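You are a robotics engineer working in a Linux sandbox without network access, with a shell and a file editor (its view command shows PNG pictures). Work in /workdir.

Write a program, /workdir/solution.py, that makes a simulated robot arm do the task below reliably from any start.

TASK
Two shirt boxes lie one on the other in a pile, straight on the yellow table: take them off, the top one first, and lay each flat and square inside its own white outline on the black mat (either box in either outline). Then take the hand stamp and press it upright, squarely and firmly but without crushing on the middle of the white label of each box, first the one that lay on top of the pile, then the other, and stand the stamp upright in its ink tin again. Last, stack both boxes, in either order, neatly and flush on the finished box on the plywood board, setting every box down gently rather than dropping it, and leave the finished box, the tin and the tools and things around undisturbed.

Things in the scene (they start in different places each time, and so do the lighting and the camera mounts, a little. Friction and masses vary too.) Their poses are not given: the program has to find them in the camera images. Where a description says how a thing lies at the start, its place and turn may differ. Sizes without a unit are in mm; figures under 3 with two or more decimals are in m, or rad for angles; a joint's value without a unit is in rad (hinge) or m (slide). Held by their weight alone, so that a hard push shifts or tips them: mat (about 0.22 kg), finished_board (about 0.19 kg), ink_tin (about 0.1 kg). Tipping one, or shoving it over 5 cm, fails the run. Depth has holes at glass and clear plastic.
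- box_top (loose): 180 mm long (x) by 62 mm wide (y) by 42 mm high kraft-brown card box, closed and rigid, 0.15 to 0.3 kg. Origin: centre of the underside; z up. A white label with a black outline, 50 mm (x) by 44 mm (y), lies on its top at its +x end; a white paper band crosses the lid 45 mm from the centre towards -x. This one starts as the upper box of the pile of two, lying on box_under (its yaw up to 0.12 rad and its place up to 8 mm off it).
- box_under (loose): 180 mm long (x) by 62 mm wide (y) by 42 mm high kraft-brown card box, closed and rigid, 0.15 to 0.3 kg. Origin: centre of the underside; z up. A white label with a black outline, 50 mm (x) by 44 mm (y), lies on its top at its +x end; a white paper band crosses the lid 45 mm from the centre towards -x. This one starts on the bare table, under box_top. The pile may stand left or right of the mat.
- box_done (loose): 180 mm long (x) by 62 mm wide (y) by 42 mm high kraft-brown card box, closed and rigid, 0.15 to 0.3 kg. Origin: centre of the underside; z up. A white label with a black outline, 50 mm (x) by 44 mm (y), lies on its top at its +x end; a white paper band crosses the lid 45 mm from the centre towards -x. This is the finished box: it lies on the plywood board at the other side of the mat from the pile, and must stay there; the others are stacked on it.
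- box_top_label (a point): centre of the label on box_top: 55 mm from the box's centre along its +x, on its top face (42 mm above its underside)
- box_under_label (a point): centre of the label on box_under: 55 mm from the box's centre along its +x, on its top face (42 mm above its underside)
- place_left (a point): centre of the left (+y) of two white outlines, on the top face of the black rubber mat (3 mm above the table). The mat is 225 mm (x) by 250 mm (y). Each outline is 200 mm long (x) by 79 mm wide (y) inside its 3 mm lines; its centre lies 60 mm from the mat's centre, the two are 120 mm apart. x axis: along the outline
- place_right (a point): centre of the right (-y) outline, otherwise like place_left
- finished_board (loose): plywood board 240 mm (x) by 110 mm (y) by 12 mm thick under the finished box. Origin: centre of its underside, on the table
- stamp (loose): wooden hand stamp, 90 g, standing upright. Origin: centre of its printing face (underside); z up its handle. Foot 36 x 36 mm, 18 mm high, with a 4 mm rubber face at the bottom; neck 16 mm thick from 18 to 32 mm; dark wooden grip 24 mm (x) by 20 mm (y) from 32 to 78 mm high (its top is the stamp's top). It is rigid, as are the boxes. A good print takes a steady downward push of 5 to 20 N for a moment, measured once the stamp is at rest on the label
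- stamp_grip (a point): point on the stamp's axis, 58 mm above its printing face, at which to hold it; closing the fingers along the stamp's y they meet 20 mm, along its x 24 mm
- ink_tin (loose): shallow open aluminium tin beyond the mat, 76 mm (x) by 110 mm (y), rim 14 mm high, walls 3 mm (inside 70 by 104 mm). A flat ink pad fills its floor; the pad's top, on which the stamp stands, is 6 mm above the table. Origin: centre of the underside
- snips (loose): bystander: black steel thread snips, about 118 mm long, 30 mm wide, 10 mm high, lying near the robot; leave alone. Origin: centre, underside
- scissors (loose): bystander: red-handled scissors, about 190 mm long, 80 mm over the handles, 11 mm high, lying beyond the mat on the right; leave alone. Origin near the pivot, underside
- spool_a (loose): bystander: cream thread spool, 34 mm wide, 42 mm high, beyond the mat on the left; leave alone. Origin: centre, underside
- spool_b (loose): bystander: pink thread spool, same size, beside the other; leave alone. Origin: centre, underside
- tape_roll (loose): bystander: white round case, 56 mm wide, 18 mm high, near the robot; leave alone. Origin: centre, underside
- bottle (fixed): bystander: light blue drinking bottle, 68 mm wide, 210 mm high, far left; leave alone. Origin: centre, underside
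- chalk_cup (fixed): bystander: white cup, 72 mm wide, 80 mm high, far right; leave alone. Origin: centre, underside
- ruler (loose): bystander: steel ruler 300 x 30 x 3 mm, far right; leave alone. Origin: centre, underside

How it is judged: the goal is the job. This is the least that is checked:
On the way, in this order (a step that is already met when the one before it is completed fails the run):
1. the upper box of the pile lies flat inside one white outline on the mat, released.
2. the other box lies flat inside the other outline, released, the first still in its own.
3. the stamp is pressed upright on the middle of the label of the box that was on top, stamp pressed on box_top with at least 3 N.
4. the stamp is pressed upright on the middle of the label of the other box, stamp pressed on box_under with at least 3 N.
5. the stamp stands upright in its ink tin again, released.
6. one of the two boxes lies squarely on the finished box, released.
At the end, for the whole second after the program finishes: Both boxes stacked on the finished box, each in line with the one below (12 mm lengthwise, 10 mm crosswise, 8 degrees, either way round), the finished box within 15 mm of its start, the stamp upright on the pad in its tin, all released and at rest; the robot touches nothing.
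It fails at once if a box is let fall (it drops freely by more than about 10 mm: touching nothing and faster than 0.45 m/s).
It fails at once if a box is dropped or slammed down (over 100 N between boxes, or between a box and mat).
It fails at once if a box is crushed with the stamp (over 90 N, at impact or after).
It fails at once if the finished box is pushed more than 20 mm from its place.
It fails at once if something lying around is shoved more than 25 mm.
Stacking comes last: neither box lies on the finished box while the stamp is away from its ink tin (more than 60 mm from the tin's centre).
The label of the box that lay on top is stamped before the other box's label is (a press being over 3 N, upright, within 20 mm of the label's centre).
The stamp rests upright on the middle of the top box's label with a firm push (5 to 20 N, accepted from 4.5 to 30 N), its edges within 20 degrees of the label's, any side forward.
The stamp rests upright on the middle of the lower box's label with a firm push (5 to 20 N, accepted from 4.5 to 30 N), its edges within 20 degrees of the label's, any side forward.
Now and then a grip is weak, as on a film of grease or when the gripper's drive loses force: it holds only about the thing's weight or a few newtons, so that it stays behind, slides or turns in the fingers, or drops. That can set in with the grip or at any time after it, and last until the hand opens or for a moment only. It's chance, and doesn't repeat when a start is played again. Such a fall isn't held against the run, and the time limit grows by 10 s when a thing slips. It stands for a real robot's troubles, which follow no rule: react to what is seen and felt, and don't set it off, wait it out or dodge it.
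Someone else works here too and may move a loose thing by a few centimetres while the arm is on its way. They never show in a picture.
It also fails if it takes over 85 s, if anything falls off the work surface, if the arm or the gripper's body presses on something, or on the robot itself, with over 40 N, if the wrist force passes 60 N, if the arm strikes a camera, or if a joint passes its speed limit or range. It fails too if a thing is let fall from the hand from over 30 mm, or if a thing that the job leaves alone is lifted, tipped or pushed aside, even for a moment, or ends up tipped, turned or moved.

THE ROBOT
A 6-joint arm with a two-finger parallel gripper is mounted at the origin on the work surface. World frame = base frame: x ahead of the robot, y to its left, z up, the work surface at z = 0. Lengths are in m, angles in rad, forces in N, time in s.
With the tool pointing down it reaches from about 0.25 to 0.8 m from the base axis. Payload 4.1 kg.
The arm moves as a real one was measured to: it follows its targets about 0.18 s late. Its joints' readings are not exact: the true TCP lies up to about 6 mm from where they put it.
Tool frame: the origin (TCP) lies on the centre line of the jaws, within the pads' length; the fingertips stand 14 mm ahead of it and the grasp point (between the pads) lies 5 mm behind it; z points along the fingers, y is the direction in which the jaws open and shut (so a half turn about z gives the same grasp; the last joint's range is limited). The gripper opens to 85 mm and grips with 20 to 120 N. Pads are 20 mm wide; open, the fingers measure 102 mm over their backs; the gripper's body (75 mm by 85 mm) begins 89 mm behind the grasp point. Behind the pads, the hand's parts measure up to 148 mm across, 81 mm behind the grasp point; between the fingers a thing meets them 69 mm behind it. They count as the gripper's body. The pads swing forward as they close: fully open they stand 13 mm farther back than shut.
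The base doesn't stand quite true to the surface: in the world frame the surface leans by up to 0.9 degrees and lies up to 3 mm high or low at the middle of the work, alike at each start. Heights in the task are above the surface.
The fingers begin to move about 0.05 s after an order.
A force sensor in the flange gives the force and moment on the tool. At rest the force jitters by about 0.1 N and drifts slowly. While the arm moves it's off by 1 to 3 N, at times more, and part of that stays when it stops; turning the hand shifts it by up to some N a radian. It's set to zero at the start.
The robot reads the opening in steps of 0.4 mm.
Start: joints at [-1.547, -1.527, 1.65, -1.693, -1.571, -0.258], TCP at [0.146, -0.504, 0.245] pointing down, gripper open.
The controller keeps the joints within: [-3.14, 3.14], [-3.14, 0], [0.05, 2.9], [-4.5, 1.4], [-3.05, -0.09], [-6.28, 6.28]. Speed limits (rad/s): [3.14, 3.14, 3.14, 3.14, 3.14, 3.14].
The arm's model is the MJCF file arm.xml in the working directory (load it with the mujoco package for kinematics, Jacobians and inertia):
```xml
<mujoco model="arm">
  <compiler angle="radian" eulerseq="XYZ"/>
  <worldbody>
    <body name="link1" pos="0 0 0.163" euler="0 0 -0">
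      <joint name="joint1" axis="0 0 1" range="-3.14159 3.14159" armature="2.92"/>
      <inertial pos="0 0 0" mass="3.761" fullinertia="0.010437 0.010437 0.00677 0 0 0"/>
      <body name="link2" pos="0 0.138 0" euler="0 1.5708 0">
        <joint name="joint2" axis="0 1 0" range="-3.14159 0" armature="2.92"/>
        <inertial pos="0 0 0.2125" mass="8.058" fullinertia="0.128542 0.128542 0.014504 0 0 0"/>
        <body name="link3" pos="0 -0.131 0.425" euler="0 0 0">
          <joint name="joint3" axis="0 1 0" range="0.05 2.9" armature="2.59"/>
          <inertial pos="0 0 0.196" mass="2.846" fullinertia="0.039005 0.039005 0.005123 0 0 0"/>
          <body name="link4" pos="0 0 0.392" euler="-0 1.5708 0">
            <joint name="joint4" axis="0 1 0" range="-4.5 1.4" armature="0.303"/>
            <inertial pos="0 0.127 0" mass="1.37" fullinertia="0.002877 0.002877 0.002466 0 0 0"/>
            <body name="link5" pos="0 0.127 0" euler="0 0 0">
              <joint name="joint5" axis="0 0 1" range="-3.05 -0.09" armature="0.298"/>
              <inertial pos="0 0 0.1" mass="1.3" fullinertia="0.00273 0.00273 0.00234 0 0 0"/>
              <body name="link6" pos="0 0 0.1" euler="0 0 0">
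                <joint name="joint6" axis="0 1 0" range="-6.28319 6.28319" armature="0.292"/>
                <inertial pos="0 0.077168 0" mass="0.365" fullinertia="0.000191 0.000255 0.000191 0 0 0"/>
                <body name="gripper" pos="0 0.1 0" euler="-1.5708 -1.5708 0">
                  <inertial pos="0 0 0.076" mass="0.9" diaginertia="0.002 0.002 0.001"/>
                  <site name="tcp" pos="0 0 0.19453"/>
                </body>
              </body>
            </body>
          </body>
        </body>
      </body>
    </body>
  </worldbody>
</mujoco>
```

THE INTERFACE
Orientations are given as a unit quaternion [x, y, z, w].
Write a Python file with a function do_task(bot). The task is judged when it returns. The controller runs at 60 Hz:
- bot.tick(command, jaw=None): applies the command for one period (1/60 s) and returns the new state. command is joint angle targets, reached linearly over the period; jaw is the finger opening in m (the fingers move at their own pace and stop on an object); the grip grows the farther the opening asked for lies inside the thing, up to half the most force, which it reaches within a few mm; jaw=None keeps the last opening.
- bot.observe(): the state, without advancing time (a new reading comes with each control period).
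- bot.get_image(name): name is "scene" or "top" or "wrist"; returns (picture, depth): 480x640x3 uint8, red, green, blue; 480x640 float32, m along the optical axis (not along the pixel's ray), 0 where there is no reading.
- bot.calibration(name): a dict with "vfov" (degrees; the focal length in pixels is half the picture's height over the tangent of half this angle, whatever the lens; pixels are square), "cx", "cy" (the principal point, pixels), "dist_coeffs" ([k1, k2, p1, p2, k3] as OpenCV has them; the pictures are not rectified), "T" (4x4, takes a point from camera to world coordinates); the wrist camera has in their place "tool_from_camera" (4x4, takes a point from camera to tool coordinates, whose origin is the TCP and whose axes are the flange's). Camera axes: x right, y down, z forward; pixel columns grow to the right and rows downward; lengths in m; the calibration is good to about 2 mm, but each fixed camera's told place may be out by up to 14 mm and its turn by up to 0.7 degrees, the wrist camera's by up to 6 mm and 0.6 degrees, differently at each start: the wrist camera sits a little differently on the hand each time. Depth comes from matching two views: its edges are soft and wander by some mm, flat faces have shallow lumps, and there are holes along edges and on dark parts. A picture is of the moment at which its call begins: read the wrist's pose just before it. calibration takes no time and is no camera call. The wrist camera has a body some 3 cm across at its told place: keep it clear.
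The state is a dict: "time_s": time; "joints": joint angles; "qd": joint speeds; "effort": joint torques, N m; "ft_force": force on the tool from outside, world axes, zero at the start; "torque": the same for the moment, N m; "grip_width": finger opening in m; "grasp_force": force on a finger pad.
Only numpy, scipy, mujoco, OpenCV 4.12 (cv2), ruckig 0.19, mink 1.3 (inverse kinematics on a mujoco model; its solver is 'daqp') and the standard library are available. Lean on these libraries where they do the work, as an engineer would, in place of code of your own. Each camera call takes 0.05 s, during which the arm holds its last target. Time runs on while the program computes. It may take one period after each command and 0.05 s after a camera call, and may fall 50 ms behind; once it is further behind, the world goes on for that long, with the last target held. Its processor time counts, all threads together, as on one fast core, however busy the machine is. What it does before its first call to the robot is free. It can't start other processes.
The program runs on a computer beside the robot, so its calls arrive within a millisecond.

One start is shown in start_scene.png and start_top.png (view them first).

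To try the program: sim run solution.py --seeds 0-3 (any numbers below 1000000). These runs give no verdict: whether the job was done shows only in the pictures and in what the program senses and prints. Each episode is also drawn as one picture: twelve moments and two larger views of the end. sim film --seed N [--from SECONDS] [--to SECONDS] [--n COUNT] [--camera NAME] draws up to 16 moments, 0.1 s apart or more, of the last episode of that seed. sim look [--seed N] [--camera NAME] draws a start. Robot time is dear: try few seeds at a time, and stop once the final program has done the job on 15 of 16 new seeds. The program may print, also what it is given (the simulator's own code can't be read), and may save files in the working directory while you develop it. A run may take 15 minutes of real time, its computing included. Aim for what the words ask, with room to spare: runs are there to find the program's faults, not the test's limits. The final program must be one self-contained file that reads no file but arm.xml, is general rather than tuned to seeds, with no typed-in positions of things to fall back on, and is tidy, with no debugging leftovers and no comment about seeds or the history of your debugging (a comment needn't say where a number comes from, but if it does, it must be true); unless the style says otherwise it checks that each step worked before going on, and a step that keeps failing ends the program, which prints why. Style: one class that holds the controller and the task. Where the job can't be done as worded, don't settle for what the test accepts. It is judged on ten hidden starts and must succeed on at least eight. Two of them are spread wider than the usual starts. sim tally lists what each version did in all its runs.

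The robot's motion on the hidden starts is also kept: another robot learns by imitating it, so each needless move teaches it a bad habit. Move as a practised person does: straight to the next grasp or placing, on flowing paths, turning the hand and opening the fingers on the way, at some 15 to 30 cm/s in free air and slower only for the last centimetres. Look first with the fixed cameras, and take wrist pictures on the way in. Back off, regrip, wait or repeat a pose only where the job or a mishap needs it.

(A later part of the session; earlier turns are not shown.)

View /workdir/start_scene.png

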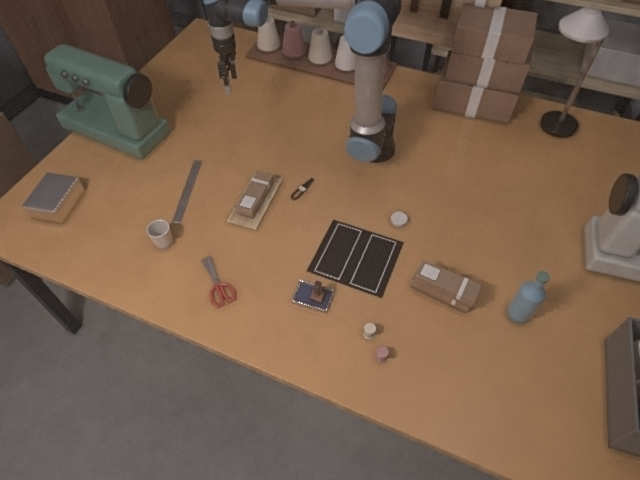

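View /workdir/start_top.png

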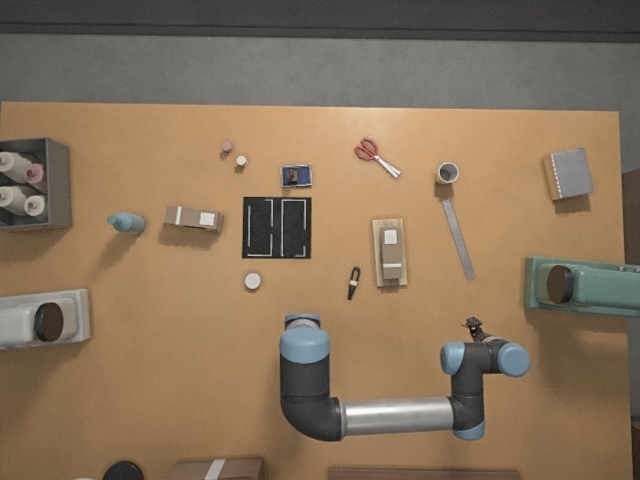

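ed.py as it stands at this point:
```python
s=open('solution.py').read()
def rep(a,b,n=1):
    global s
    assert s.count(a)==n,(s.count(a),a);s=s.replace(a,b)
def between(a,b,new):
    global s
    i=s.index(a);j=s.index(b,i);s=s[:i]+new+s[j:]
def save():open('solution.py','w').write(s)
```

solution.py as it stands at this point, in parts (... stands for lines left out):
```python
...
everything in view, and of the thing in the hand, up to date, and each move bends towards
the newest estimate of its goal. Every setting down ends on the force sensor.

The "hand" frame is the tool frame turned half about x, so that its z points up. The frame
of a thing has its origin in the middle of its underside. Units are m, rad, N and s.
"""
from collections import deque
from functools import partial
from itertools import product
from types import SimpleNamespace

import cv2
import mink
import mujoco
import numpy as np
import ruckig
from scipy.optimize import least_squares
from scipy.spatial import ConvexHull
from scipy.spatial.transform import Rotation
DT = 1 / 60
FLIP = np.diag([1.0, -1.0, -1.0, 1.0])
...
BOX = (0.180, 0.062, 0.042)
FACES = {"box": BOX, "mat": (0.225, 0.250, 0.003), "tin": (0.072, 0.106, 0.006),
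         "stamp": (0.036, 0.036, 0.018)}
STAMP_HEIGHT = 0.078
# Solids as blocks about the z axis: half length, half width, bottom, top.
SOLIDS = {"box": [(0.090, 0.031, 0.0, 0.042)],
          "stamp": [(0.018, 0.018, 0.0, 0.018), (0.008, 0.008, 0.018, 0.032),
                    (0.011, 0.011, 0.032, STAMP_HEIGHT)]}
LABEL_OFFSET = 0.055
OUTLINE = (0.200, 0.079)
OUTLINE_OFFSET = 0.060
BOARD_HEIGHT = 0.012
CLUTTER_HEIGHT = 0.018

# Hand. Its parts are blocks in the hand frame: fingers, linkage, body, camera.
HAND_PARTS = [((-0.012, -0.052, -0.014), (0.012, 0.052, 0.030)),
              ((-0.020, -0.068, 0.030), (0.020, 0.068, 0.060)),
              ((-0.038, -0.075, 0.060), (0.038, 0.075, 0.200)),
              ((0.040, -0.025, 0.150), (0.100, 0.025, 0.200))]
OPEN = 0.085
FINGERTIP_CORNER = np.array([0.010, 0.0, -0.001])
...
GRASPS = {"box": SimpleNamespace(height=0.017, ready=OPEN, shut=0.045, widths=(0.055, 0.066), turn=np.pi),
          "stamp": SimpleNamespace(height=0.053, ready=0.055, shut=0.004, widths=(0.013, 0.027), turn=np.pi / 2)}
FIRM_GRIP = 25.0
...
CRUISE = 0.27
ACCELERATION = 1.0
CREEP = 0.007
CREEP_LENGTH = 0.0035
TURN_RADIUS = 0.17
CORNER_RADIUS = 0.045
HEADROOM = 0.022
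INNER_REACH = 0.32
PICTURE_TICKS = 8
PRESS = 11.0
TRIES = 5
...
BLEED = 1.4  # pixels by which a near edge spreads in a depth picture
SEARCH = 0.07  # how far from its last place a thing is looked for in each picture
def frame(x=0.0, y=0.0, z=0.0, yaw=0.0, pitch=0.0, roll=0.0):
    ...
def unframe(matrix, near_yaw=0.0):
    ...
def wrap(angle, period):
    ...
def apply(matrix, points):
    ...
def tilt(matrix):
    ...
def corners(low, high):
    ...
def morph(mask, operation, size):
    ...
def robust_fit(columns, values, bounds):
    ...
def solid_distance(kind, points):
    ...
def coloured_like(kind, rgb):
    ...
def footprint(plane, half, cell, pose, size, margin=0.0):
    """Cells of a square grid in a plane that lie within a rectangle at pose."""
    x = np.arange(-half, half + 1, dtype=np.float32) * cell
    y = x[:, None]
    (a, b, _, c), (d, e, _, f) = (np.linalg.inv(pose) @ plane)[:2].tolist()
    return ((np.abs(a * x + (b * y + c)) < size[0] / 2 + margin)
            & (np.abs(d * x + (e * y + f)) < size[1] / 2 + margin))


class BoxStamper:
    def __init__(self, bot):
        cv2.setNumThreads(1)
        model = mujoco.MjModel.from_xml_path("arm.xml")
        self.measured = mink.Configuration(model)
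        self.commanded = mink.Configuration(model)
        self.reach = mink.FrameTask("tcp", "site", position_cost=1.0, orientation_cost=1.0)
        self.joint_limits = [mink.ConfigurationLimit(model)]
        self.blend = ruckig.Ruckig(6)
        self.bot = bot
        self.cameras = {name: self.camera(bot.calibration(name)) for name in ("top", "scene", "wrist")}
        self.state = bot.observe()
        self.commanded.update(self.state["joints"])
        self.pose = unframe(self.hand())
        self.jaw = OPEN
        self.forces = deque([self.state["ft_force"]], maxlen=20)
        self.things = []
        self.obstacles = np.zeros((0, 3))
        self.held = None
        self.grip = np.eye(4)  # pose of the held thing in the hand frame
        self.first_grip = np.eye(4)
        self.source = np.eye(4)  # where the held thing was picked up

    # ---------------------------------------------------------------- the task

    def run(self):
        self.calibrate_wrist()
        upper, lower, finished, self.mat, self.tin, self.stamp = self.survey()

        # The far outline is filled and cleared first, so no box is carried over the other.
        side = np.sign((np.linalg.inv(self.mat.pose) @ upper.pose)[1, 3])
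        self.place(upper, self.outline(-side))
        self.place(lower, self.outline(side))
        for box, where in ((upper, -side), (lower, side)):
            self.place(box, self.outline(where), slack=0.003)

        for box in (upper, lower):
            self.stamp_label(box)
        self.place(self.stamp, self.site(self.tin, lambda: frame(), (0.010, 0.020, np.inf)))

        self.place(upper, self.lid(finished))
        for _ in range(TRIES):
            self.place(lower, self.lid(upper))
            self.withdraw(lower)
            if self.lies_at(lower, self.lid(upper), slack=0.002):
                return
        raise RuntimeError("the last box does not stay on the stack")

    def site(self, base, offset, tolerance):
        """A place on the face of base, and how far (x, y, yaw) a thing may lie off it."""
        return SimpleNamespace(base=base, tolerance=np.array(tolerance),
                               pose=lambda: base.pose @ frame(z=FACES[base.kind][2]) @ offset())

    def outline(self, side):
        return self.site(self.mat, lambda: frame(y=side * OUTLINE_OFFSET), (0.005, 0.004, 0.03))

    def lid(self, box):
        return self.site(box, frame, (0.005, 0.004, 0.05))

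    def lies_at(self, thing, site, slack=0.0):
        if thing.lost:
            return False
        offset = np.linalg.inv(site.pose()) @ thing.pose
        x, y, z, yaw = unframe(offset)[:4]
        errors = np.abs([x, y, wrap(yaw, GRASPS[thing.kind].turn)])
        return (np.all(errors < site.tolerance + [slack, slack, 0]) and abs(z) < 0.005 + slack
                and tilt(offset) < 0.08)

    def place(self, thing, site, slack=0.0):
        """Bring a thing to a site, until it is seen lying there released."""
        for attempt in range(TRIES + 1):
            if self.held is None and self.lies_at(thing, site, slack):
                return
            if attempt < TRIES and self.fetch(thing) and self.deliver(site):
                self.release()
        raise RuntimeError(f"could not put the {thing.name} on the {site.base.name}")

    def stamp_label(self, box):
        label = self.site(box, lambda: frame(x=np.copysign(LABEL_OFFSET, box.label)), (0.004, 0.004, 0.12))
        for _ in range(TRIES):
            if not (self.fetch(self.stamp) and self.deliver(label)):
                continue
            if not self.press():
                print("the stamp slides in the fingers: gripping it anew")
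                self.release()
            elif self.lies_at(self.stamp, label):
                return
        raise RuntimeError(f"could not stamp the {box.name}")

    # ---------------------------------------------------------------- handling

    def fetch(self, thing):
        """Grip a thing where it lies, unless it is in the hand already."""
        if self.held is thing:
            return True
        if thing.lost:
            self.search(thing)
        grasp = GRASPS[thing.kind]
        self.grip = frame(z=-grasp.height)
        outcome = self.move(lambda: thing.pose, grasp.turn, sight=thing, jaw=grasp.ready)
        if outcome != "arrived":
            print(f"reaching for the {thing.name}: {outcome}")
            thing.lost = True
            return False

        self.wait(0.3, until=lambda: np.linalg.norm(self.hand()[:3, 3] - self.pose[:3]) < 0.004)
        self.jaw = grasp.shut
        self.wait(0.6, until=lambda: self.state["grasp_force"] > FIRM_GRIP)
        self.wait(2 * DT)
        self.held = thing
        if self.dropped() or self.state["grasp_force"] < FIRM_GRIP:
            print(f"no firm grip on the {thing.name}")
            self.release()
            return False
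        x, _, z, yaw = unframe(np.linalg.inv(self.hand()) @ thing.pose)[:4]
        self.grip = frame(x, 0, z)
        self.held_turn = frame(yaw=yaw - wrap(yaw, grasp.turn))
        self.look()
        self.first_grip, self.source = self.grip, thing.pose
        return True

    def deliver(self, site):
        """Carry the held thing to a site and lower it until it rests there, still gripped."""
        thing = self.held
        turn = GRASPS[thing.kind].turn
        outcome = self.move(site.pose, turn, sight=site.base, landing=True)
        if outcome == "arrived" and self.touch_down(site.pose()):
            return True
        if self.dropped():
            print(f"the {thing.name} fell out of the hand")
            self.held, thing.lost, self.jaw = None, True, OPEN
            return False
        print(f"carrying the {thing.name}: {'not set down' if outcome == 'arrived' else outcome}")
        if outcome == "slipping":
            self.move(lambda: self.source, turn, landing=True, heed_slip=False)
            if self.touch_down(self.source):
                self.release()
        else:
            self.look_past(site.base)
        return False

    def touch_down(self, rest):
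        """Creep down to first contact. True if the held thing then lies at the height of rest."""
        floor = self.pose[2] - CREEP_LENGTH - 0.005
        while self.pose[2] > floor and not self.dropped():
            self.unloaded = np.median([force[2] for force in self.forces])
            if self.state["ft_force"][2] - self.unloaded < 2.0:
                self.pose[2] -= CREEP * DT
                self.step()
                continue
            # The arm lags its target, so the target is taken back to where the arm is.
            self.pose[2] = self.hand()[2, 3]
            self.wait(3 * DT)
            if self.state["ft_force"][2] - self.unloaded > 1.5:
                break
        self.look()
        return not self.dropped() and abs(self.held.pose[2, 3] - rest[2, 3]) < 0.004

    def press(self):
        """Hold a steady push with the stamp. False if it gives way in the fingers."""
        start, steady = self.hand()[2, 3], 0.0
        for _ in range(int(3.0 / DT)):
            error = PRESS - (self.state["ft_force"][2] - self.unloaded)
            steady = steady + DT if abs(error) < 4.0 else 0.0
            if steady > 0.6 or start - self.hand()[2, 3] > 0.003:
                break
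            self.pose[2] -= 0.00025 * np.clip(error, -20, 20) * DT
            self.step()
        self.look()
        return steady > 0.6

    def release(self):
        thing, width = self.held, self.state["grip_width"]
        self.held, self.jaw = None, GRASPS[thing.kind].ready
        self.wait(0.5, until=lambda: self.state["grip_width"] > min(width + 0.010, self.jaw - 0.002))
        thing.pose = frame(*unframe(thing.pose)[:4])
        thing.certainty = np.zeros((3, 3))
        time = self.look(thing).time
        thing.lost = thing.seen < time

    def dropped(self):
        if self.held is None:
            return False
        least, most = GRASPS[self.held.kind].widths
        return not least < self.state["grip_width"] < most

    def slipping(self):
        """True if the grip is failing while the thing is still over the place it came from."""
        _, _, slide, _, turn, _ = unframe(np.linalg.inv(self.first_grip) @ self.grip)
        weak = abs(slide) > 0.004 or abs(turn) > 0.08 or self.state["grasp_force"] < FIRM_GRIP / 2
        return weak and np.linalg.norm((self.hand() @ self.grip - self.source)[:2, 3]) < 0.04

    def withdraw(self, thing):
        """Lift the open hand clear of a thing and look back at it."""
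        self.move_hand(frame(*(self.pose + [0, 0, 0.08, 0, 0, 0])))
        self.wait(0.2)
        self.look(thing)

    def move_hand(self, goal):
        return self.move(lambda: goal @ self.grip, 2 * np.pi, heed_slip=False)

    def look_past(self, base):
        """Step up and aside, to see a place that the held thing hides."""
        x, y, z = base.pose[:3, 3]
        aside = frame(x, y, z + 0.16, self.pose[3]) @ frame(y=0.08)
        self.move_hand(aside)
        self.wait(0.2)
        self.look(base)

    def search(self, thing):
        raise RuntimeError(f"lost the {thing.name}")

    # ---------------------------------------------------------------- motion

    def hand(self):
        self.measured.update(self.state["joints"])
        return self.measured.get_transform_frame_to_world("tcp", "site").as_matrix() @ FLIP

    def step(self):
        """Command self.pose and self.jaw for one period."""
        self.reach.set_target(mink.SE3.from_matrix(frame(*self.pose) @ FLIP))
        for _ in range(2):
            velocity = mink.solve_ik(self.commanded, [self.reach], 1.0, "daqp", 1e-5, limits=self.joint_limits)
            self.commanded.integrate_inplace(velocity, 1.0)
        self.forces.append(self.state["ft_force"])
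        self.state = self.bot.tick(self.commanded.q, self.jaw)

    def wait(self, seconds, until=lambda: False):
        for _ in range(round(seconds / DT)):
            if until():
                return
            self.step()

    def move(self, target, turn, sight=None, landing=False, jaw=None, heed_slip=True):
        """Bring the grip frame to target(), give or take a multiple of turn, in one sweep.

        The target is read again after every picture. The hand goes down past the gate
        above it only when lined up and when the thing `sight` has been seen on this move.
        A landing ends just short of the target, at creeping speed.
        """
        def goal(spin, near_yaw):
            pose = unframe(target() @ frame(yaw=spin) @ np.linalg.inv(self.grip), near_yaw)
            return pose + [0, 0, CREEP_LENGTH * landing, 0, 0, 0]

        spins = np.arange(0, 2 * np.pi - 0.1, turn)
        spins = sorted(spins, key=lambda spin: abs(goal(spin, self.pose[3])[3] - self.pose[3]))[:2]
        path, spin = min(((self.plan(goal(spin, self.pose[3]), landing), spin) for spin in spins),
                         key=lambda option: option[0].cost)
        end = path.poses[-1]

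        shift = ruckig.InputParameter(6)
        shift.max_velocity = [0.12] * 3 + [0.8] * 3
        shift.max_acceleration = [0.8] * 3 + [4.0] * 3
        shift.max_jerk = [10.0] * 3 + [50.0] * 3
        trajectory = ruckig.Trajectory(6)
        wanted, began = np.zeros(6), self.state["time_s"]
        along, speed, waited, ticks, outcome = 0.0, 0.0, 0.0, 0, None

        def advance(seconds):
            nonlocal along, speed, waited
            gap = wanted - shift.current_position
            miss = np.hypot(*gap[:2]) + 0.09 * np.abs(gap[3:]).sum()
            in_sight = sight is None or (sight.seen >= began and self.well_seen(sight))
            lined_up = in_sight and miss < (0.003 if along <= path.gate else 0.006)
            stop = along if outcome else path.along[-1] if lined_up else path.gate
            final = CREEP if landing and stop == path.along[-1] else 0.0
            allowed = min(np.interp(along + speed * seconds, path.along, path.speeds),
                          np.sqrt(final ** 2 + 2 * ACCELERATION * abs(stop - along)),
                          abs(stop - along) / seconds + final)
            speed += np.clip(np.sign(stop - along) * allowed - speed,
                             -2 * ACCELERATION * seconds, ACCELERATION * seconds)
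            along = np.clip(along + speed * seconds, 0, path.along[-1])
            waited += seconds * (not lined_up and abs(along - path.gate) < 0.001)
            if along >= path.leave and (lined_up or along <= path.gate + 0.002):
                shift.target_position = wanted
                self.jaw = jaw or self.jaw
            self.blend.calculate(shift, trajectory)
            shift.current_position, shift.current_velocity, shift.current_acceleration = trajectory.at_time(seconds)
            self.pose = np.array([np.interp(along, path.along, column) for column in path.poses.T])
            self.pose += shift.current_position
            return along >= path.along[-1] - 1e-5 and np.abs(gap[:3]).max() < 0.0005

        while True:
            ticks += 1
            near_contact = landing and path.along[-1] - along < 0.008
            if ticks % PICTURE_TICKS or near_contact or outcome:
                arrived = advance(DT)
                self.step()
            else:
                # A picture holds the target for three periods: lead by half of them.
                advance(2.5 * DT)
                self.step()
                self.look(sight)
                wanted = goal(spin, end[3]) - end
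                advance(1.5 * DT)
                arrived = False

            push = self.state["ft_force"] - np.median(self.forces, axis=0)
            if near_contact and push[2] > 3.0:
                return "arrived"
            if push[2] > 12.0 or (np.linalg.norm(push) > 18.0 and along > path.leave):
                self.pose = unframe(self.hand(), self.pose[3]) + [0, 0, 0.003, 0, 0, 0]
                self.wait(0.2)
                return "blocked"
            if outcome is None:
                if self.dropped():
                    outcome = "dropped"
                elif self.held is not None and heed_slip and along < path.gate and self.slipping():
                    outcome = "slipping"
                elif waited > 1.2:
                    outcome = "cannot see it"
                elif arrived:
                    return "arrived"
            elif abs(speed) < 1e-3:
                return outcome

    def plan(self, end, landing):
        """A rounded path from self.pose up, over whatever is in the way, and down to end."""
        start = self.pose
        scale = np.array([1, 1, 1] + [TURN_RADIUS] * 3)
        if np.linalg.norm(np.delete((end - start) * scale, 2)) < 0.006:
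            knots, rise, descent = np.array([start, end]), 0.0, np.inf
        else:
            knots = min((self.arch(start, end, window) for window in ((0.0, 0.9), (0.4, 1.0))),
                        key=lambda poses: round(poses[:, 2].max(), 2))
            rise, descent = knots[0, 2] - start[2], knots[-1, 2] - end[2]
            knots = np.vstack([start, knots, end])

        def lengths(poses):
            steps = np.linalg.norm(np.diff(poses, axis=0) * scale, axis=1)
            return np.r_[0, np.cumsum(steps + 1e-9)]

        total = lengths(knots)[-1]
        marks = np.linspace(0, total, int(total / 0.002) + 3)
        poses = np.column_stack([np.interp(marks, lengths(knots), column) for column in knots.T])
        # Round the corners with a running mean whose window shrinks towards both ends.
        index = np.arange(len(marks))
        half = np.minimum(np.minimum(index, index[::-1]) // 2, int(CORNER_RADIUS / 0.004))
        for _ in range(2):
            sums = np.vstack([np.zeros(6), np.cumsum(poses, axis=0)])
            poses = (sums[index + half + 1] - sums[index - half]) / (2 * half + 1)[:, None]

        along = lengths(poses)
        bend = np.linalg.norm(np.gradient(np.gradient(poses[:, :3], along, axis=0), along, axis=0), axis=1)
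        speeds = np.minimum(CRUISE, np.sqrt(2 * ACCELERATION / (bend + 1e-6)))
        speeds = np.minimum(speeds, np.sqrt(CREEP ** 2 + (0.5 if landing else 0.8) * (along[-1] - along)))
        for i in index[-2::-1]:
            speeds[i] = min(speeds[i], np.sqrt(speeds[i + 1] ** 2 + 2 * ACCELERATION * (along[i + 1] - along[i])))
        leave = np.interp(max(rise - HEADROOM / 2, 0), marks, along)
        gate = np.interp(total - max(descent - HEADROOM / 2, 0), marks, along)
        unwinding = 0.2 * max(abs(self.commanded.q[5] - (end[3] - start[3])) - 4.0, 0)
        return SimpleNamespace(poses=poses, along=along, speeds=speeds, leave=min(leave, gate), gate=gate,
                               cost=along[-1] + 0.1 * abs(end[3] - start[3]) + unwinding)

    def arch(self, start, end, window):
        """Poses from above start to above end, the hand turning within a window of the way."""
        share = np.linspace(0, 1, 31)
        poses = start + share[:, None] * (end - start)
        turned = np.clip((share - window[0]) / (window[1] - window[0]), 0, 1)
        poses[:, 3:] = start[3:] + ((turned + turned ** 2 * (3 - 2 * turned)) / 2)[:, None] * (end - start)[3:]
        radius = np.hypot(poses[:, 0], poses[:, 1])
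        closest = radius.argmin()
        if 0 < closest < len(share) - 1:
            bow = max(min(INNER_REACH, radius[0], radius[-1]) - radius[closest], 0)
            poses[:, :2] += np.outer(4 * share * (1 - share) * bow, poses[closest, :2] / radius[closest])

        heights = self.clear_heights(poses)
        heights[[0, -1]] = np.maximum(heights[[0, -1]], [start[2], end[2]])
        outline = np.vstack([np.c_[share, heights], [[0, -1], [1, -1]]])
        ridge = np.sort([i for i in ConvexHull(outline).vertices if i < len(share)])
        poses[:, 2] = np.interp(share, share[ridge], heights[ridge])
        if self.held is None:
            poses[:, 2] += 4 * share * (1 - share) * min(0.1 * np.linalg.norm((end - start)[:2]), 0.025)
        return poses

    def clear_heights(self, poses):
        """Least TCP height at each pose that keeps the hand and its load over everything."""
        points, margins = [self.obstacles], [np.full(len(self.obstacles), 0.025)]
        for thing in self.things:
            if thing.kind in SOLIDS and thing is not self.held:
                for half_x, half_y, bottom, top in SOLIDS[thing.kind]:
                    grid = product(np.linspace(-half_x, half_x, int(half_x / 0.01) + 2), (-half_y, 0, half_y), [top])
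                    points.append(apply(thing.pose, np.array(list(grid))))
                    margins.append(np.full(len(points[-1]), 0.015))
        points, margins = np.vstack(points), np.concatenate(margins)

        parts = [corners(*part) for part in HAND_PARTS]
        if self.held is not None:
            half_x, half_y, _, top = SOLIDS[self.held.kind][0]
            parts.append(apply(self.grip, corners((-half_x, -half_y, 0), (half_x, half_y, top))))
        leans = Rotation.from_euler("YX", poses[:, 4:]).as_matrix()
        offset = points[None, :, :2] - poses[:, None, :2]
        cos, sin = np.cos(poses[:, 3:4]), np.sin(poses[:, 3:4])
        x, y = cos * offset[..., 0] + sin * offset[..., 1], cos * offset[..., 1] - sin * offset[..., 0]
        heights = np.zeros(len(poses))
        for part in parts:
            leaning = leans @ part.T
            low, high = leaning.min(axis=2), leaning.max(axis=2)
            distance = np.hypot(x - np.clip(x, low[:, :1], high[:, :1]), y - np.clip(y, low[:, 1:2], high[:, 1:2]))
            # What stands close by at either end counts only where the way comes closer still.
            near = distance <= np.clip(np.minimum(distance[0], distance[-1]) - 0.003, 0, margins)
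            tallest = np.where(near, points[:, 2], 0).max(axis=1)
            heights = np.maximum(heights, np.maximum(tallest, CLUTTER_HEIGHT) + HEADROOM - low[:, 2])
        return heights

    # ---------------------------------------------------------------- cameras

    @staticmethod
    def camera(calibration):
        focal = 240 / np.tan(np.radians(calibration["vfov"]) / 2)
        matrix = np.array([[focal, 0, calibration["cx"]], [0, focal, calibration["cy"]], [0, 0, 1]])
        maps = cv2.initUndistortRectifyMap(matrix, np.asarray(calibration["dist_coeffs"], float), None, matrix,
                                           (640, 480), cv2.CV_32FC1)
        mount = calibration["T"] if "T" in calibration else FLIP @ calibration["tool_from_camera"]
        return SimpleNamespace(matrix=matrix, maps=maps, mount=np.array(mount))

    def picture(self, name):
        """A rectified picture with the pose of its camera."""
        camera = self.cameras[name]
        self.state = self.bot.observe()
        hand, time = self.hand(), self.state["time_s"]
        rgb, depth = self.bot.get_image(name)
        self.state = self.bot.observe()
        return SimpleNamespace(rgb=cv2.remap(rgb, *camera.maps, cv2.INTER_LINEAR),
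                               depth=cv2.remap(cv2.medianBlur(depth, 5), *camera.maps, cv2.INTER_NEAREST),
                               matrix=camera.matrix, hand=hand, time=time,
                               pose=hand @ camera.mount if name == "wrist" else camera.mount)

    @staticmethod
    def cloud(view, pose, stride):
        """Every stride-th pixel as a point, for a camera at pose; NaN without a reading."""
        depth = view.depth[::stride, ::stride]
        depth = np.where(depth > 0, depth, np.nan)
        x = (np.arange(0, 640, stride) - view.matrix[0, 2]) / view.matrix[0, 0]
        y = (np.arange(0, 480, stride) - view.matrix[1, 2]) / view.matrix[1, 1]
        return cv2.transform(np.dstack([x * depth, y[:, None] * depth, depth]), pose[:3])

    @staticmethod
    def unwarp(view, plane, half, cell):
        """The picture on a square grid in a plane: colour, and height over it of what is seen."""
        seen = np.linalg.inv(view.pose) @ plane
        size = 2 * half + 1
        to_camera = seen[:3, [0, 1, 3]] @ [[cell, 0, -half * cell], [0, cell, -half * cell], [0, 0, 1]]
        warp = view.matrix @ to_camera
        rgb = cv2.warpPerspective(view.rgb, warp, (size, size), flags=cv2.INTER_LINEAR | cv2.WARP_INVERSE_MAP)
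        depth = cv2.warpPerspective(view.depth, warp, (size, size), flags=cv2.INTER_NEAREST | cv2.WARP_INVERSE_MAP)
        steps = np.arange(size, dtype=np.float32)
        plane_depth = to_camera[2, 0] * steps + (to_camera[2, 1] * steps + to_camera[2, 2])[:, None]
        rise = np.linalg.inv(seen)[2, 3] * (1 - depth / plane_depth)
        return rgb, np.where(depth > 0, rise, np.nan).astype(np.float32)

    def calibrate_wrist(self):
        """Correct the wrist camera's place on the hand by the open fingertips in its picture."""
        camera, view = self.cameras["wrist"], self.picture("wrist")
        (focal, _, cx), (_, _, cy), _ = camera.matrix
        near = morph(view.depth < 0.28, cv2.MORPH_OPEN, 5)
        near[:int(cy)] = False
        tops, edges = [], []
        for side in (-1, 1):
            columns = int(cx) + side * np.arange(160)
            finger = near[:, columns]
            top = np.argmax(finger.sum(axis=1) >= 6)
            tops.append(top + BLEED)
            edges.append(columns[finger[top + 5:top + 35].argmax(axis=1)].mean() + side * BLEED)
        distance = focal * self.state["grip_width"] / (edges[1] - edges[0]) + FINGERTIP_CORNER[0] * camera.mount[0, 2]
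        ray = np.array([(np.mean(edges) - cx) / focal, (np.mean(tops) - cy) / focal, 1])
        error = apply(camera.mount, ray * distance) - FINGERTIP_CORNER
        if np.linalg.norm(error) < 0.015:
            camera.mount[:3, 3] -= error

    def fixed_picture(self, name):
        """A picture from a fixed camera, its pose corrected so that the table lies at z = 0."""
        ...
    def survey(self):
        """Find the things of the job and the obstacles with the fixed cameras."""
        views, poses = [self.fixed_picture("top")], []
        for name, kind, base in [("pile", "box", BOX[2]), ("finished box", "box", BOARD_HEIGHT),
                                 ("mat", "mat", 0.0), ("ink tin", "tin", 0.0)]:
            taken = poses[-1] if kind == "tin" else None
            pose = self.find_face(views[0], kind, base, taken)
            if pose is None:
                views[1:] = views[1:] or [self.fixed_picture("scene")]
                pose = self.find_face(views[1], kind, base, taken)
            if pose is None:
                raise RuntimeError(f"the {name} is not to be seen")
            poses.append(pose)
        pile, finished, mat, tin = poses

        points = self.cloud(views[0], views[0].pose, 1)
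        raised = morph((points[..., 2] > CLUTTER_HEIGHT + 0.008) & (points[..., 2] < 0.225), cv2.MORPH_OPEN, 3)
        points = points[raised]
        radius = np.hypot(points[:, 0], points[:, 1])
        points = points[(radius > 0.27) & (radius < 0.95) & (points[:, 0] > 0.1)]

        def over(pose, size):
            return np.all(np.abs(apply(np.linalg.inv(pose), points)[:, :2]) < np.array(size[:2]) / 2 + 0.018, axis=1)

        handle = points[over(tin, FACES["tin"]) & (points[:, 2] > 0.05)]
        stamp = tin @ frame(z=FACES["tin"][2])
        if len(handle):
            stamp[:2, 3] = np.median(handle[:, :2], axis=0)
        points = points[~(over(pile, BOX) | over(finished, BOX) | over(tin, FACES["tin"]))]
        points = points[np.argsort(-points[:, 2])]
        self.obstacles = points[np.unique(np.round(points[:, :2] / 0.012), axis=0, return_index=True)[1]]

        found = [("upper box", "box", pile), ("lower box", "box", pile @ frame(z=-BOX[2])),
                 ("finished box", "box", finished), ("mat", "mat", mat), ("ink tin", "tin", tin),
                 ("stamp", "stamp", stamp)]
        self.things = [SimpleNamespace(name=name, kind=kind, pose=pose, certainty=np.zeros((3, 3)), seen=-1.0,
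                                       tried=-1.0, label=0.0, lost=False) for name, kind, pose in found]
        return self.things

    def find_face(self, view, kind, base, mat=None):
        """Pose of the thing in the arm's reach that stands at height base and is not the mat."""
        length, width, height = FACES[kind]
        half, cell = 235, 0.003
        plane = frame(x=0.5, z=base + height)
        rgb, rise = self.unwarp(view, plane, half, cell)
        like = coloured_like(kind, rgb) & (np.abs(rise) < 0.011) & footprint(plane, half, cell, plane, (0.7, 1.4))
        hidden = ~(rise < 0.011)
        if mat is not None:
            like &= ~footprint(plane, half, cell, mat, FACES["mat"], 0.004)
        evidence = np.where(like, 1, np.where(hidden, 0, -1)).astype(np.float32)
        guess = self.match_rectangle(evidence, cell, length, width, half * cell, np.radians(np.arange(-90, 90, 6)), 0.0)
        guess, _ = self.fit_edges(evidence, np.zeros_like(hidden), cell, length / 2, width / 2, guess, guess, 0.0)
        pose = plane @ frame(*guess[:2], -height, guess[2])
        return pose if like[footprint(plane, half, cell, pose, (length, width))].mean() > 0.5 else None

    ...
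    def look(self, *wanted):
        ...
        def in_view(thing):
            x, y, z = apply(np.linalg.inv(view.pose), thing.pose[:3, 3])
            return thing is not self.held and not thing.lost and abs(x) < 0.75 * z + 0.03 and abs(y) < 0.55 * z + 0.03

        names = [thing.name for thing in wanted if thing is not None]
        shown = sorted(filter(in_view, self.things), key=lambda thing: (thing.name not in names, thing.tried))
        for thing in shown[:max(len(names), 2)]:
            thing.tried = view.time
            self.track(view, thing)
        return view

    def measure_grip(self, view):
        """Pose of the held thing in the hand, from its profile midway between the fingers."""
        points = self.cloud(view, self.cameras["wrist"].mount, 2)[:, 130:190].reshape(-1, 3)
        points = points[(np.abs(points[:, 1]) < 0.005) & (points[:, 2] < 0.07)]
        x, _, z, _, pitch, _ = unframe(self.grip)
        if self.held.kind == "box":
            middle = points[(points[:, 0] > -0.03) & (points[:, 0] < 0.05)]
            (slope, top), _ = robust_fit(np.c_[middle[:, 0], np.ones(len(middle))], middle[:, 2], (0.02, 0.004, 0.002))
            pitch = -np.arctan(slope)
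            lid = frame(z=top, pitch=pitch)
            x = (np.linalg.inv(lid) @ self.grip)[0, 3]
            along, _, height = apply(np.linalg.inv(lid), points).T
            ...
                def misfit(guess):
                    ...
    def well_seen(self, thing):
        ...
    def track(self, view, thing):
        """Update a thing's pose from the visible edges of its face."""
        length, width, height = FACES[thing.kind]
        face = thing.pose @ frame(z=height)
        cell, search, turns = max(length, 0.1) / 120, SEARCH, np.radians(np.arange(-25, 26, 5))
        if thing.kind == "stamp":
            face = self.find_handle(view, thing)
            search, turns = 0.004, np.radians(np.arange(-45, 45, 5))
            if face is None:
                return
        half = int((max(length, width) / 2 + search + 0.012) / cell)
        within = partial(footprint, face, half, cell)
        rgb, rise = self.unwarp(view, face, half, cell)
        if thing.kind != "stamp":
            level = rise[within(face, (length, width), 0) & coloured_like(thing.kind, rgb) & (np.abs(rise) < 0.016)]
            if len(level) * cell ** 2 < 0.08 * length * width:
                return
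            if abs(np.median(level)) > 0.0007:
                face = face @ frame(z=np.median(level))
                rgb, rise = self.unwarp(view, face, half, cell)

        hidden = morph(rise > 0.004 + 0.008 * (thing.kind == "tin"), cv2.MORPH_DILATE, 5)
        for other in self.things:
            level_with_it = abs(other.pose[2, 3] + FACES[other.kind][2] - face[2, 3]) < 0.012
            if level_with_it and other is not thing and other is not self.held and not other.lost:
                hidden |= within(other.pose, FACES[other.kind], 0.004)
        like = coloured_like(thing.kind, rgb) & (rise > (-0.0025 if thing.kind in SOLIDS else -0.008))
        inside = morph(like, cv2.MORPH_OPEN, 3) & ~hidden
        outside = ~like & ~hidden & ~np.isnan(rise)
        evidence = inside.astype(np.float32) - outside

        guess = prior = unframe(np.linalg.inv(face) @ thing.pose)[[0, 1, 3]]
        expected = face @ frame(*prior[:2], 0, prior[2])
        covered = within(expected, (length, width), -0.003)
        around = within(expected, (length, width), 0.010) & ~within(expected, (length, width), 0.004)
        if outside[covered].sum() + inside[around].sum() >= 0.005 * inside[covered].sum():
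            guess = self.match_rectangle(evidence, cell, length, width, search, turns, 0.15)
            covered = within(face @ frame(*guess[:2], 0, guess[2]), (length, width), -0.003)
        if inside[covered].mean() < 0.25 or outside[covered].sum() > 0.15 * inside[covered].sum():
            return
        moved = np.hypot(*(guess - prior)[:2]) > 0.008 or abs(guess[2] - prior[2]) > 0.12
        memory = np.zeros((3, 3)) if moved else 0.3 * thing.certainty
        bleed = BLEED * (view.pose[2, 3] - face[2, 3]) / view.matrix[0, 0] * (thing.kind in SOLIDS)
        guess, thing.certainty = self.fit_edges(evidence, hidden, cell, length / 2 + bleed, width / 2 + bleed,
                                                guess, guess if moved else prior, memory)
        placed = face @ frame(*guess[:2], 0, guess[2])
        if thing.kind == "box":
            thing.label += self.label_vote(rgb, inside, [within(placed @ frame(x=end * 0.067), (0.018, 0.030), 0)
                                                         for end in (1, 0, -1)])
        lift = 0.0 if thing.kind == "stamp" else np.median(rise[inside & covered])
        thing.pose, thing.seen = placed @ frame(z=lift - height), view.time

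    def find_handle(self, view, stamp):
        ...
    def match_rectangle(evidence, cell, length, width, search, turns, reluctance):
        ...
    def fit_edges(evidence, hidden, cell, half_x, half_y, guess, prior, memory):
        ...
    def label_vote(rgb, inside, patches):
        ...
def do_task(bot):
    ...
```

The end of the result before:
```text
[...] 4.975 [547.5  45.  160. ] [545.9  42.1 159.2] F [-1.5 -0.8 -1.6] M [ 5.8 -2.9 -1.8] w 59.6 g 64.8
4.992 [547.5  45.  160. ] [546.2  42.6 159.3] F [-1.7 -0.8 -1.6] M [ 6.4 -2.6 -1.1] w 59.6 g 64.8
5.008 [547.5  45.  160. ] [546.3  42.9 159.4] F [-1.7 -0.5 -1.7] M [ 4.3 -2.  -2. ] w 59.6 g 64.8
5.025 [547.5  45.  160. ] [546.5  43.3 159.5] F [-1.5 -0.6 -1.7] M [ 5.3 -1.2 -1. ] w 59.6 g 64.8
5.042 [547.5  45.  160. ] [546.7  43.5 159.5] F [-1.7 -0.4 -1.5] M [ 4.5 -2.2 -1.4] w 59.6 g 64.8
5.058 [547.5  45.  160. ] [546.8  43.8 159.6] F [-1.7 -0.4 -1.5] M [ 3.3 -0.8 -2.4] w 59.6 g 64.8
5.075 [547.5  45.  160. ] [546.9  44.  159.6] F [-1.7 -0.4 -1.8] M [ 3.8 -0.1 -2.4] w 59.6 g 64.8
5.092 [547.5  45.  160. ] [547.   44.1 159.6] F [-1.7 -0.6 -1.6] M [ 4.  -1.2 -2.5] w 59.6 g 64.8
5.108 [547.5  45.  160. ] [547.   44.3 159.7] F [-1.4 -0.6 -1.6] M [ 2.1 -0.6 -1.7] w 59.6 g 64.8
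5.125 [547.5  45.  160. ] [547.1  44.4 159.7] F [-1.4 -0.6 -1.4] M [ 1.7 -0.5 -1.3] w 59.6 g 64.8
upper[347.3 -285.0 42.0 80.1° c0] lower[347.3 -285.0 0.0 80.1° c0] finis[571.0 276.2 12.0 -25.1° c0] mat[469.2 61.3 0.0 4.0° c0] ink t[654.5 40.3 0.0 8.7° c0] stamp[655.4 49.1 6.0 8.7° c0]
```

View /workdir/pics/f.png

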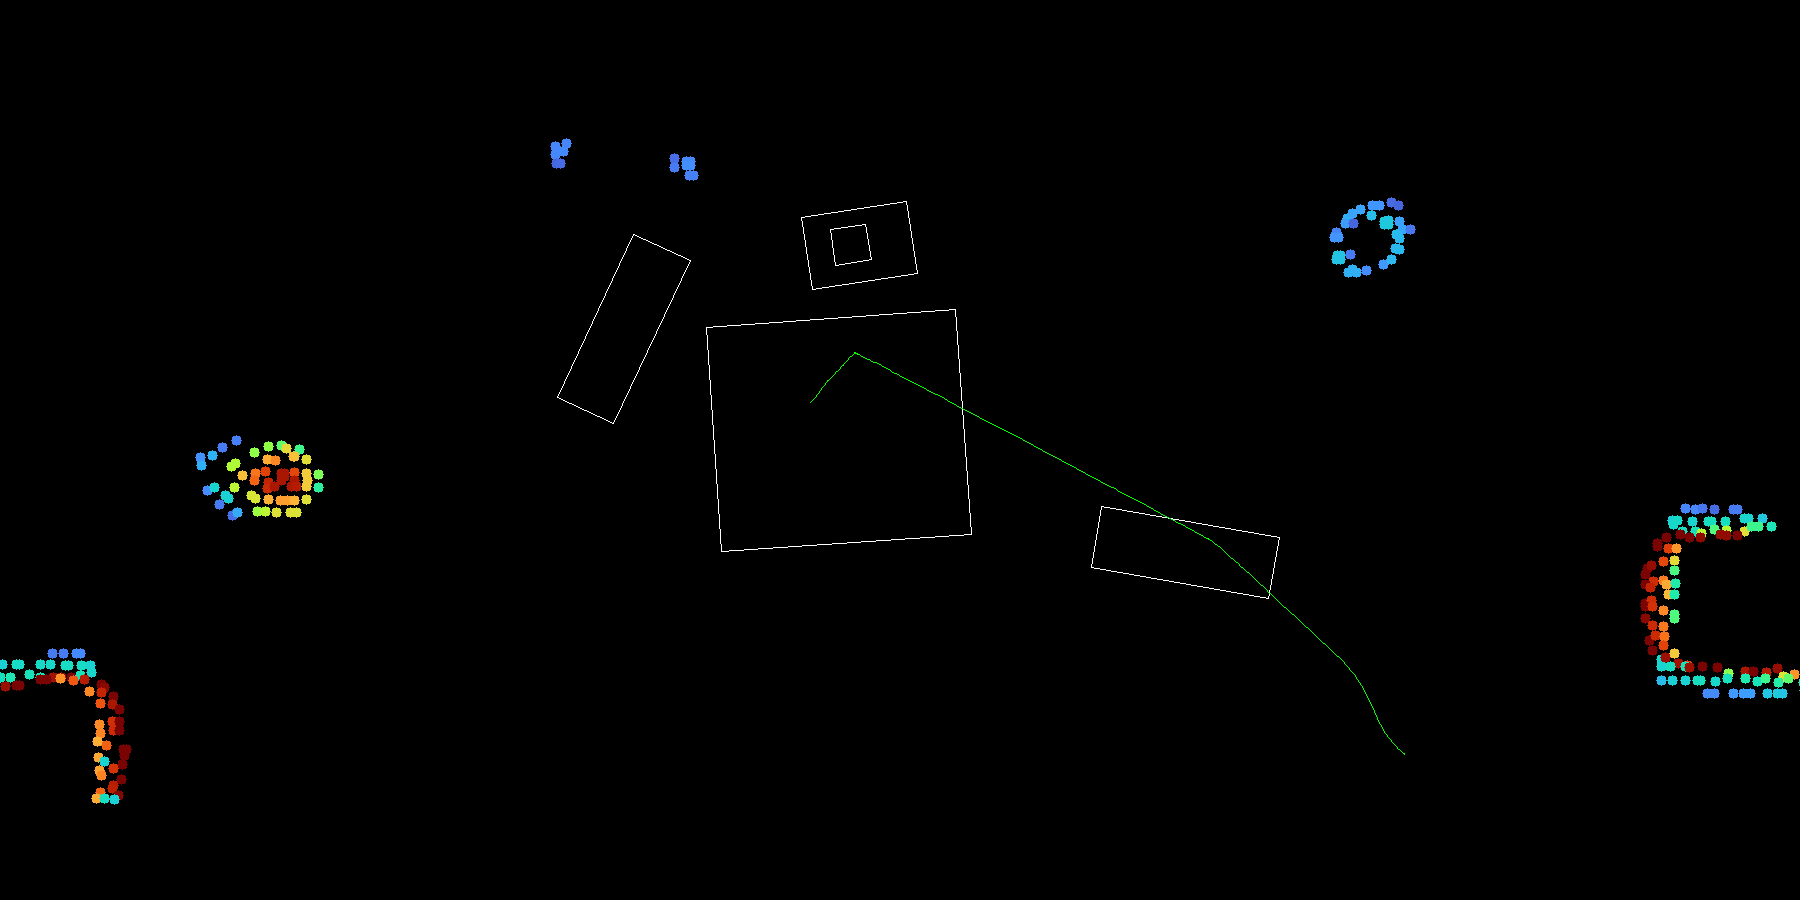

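```bash
cd /workdir; python - <<'E'
from ed import *
between("        shift = ruckig.InputParameter(6)","        def advance","""        # Changes of the goal are blended in as a shift of the rest of the path.
        shift, trajectory = ruckig.InputParameter(6), ruckig.Trajectory(6)
        shift.synchronization = ruckig.Synchronization.No
        shift.max_velocity = [0.12] * 3 + [0.8] * 3
        shift.max_jerk = [10.0] * 3 + [50.0] * 3
        wanted, began = np.zeros(6), self.state["time_s"]
        along, speed, waited, ticks, outcome = 0.0, 0.0, 0.0, 0, None

""")
rep("""            self.blend.calculate(shift, trajectory)
            shift.current_position, shift.current_velocity, shift.current_acceleration = trajectory.at_time(seconds)
""","""            haste = 1.0 if path.gate - along < 0.15 else 0.25
            shift.max_acceleration = [0.8 * haste] * 3 + [4.0 * haste] * 3
            with suppress(ruckig.RuckigError):  # no solution this once: the shift pauses
                self.blend.calculate(shift, trajectory)
                shift.current_position, shift.current_velocity, shift.current_acceleration = trajectory.at_time(seconds)
""")
rep("from functools","from contextlib import suppress\nfrom functools")
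rep("if push[2] > 12.0 or (np.linalg.norm(push) > 18.0 and along > path.leave):","if np.linalg.norm(push) > 14.0 and self.state[\"time_s\"] > began + 0.4:")
between("    @staticmethod\n    def fit_edges","    @staticmethod\n    def label_vote",'''    @staticmethod
    def fit_edges(image, hidden, cell, rectangles, guess, prior, memory, drawn=False):
        """Refine (x, y, yaw) on the sides that show of rectangles (half length, half width, y).

        The sides are steps in the image from 1 to -1 or, if drawn, bright lines. What they
        leave open stays with the prior. Returns the pose and its information matrix.
        """
        sides = []
        for (half_x, half_y, middle), sign in product(rectangles, (-1, 1)):
            sides += [(sign * half_x, middle + y, sign, 0) for y in np.arange(0.004 - half_y, half_y - 0.003, 2 * cell)]
            sides += [(x, middle + sign * half_y, 0, sign) for x in np.arange(0.004 - half_x, half_x - 0.003, 2 * cell)]
        places, normals = np.hsplit(np.array(sides), 2)
        lever = (places[:, 0] * normals[:, 1] - places[:, 1] * normals[:, 0]) / half_x
        units, across = np.array([1, 1, half_x]), np.arange(-5, 6) * cell
        layers = np.dstack([image, hidden]).astype(np.float32)
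        for _ in range(3):
            rotation = frame(yaw=guess[2])[:2, :2]
            probes = (places[:, None] + across[:, None] * normals[:, None]) @ rotation.T + guess[:2]
            probes = (probes / cell + len(image) // 2).astype(np.float32)
            profile, blocked = np.moveaxis(cv2.remap(layers, probes, None, cv2.INTER_LINEAR), 2, 0)
            if drawn:
                peak = np.maximum(profile - profile.max(axis=1, keepdims=True) / 3, 0)
                usable = profile.max(axis=1) > 25
                offsets = peak @ across / (peak.sum(axis=1) + 1e-6)
                usable &= ~(blocked * peak).any(axis=1) & (blocked[:, 5] == 0)
            else:
                usable = (profile[:, 0] > 0.5) & (profile[:, -1] < -0.5) & ~blocked.any(axis=1)
                offsets = profile.sum(axis=1) * cell / 2
            jacobian = np.c_[normals @ rotation.T, lever]
            weights, stiffness = usable * 1.0, memory + 0.3 * np.eye(3)
            for _ in range(3):
                information = (jacobian.T * weights) @ jacobian
                step = np.linalg.solve(information + stiffness,
                                       (jacobian.T * weights) @ offsets + stiffness @ ((prior - guess) * units))
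                weights = usable / (1 + ((offsets - jacobian @ step) / 0.002) ** 2)
            guess = guess + step / units
        return guess, information + memory

''')
rep("cell, length / 2, width / 2, guess, guess, 0.0)","cell, [(length / 2, width / 2, 0)], guess, guess, 0.0)")
between("        bleed = BLEED * (view.pose","        placed = ",'''        if thing.kind == "mat":
            image = cv2.morphologyEx(rgb[..., 2], cv2.MORPH_TOPHAT, np.ones((5, 5), np.uint8))
            rectangles = [(OUTLINE[0] / 2, OUTLINE[1] / 2, side * OUTLINE_OFFSET) for side in (-1, 1)]
        else:
            bleed = BLEED * (view.pose[2, 3] - face[2, 3]) / view.matrix[0, 0] * (thing.kind in SOLIDS)
            image, rectangles = evidence, [(length / 2 + bleed, width / 2 + bleed, 0)]
        guess, thing.certainty = self.fit_edges(image, hidden, cell, rectangles, guess, guess if moved else prior,
                                                memory, drawn=thing.kind == "mat")
''')
rep("OUTLINE = (0.200, 0.079)","OUTLINE = (0.203, 0.082)  # along the middle of its lines")
rep('''            self.track(view, thing)
        return view
''','''            self.track(view, thing)
            if thing.name in self.surveyed and self.well_seen(thing):
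                self.register(thing)
        return view

    def register(self, thing):
        """Move what only the fixed camera has seen by its error, as the wrist camera finds it."""
        before = np.median(self.survey_errors or [np.zeros(2)], axis=0)
        self.survey_errors.append(thing.pose[:2, 3] - self.surveyed.pop(thing.name))
        change = np.median(self.survey_errors, axis=0) - before
        self.obstacles[:, :2] += change
        for other in self.things:
            if other.seen < 0:
                other.pose = frame(*change) @ other.pose
''')
rep('''        return self.things

''','''        self.surveyed = {name: pose[:2, 3] for name, _, pose in found if name not in ("lower box", "stamp")}
        return self.things

''')
rep("        self.obstacles = np.zeros((0, 3))\n","        self.obstacles = np.zeros((0, 3))\n        self.surveyed, self.survey_errors = {}, []\n")
save()
E
python off.py | grep -o 'mat\[[^]]*\]' | tr '\n' ' '; python mkdev.py; sim run dev.py --seeds 1
```

```text
mat[463.7 34.6 0.0 -4.9° c0] mat[457.3 32.0 1.0 -4.9° c13] mat[456.0 32.2 0.9 -4.7° c36] mat[455.5 32.2 1.2 -4.9° c39] mat[454.8 32.0 1.1 -4.8° c23] mat[454.2 32.0 -0.9 -4.7° c29] mat[453.7 31.6 -1.1 -4.7° c21] mat[453.9 31.5 -1.1 -4.8° c18] mat[454.2 31.0 -0.9 -4.7° c14] mat[454.5 30.8 -0.8 -5.0° c12] mat[454.5 30.8 -0.7 -5.1° c9] mat[454.1 31.4 -0.9 -4.9° c16] mat[453.5 32.4 -0.9 -4.8° c26] mat[454.9 33.9 -0.8 -4.8° c32] mat[455.6 34.5 -0.8 -4.7° c25] mat[455.9 34.6 -0.8 -4.7° c22] mat[455.1 34.2 -0.6 -4.8° c17] mat[455.4 34.4 -0.7 -4.7° c19] mat[455.7 33.5 -0.7 -4.6° c32] mat[455.4 32.9 -0.5 -4.6° c39] mat[455.5 33.0 -0.6 -4.6° c58] mat[455.6 33.3 -0.9 -4.7° c21] seed 1: ran (27.36 s, 0.12 s of it while the program computed)
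  peaks (forces smoothed over 0.04 s; joint_speed as a share of its limit): {'wrist_N': 16.9, 'joint_speed': 0.52}
  printed:
    LOG data/run_1799218500_14004
    5.91 touch True upper box [-0.1  0.   0.7] 0.0 w 59.6
    9.54 SLID [ 0.1 -4.9] 0.0 pic 47
    carrying the lower box: slipping
    11.31 touch True lower box [-0.1 -0.1  0.1] -0.0 w 58.8
    carrying the lower box: cannot see it
    carrying the lower box: cannot see it
    carrying the lower box: cannot see it
    carrying the lower box: cannot see it
    26.06 stopped: could not put the lower box on the mat
    upper box[480.5 96.2 2.9 2.4d t0.0] lower box[488.4 -41.6 140.8 2.8d t0.0] finished box[586.4 252.9 12.0 -25.1d t0.0] mat[484.0 38.1 -0.5 2.8d t0.0] ink tin[669.9 16.9 0.0 8.7d t0.0] stamp[670.8 25.8 6.0 8.7d t0.0]
seed 1 drawn, picture: /workdir/pics/film_17_1.png
1 run
```

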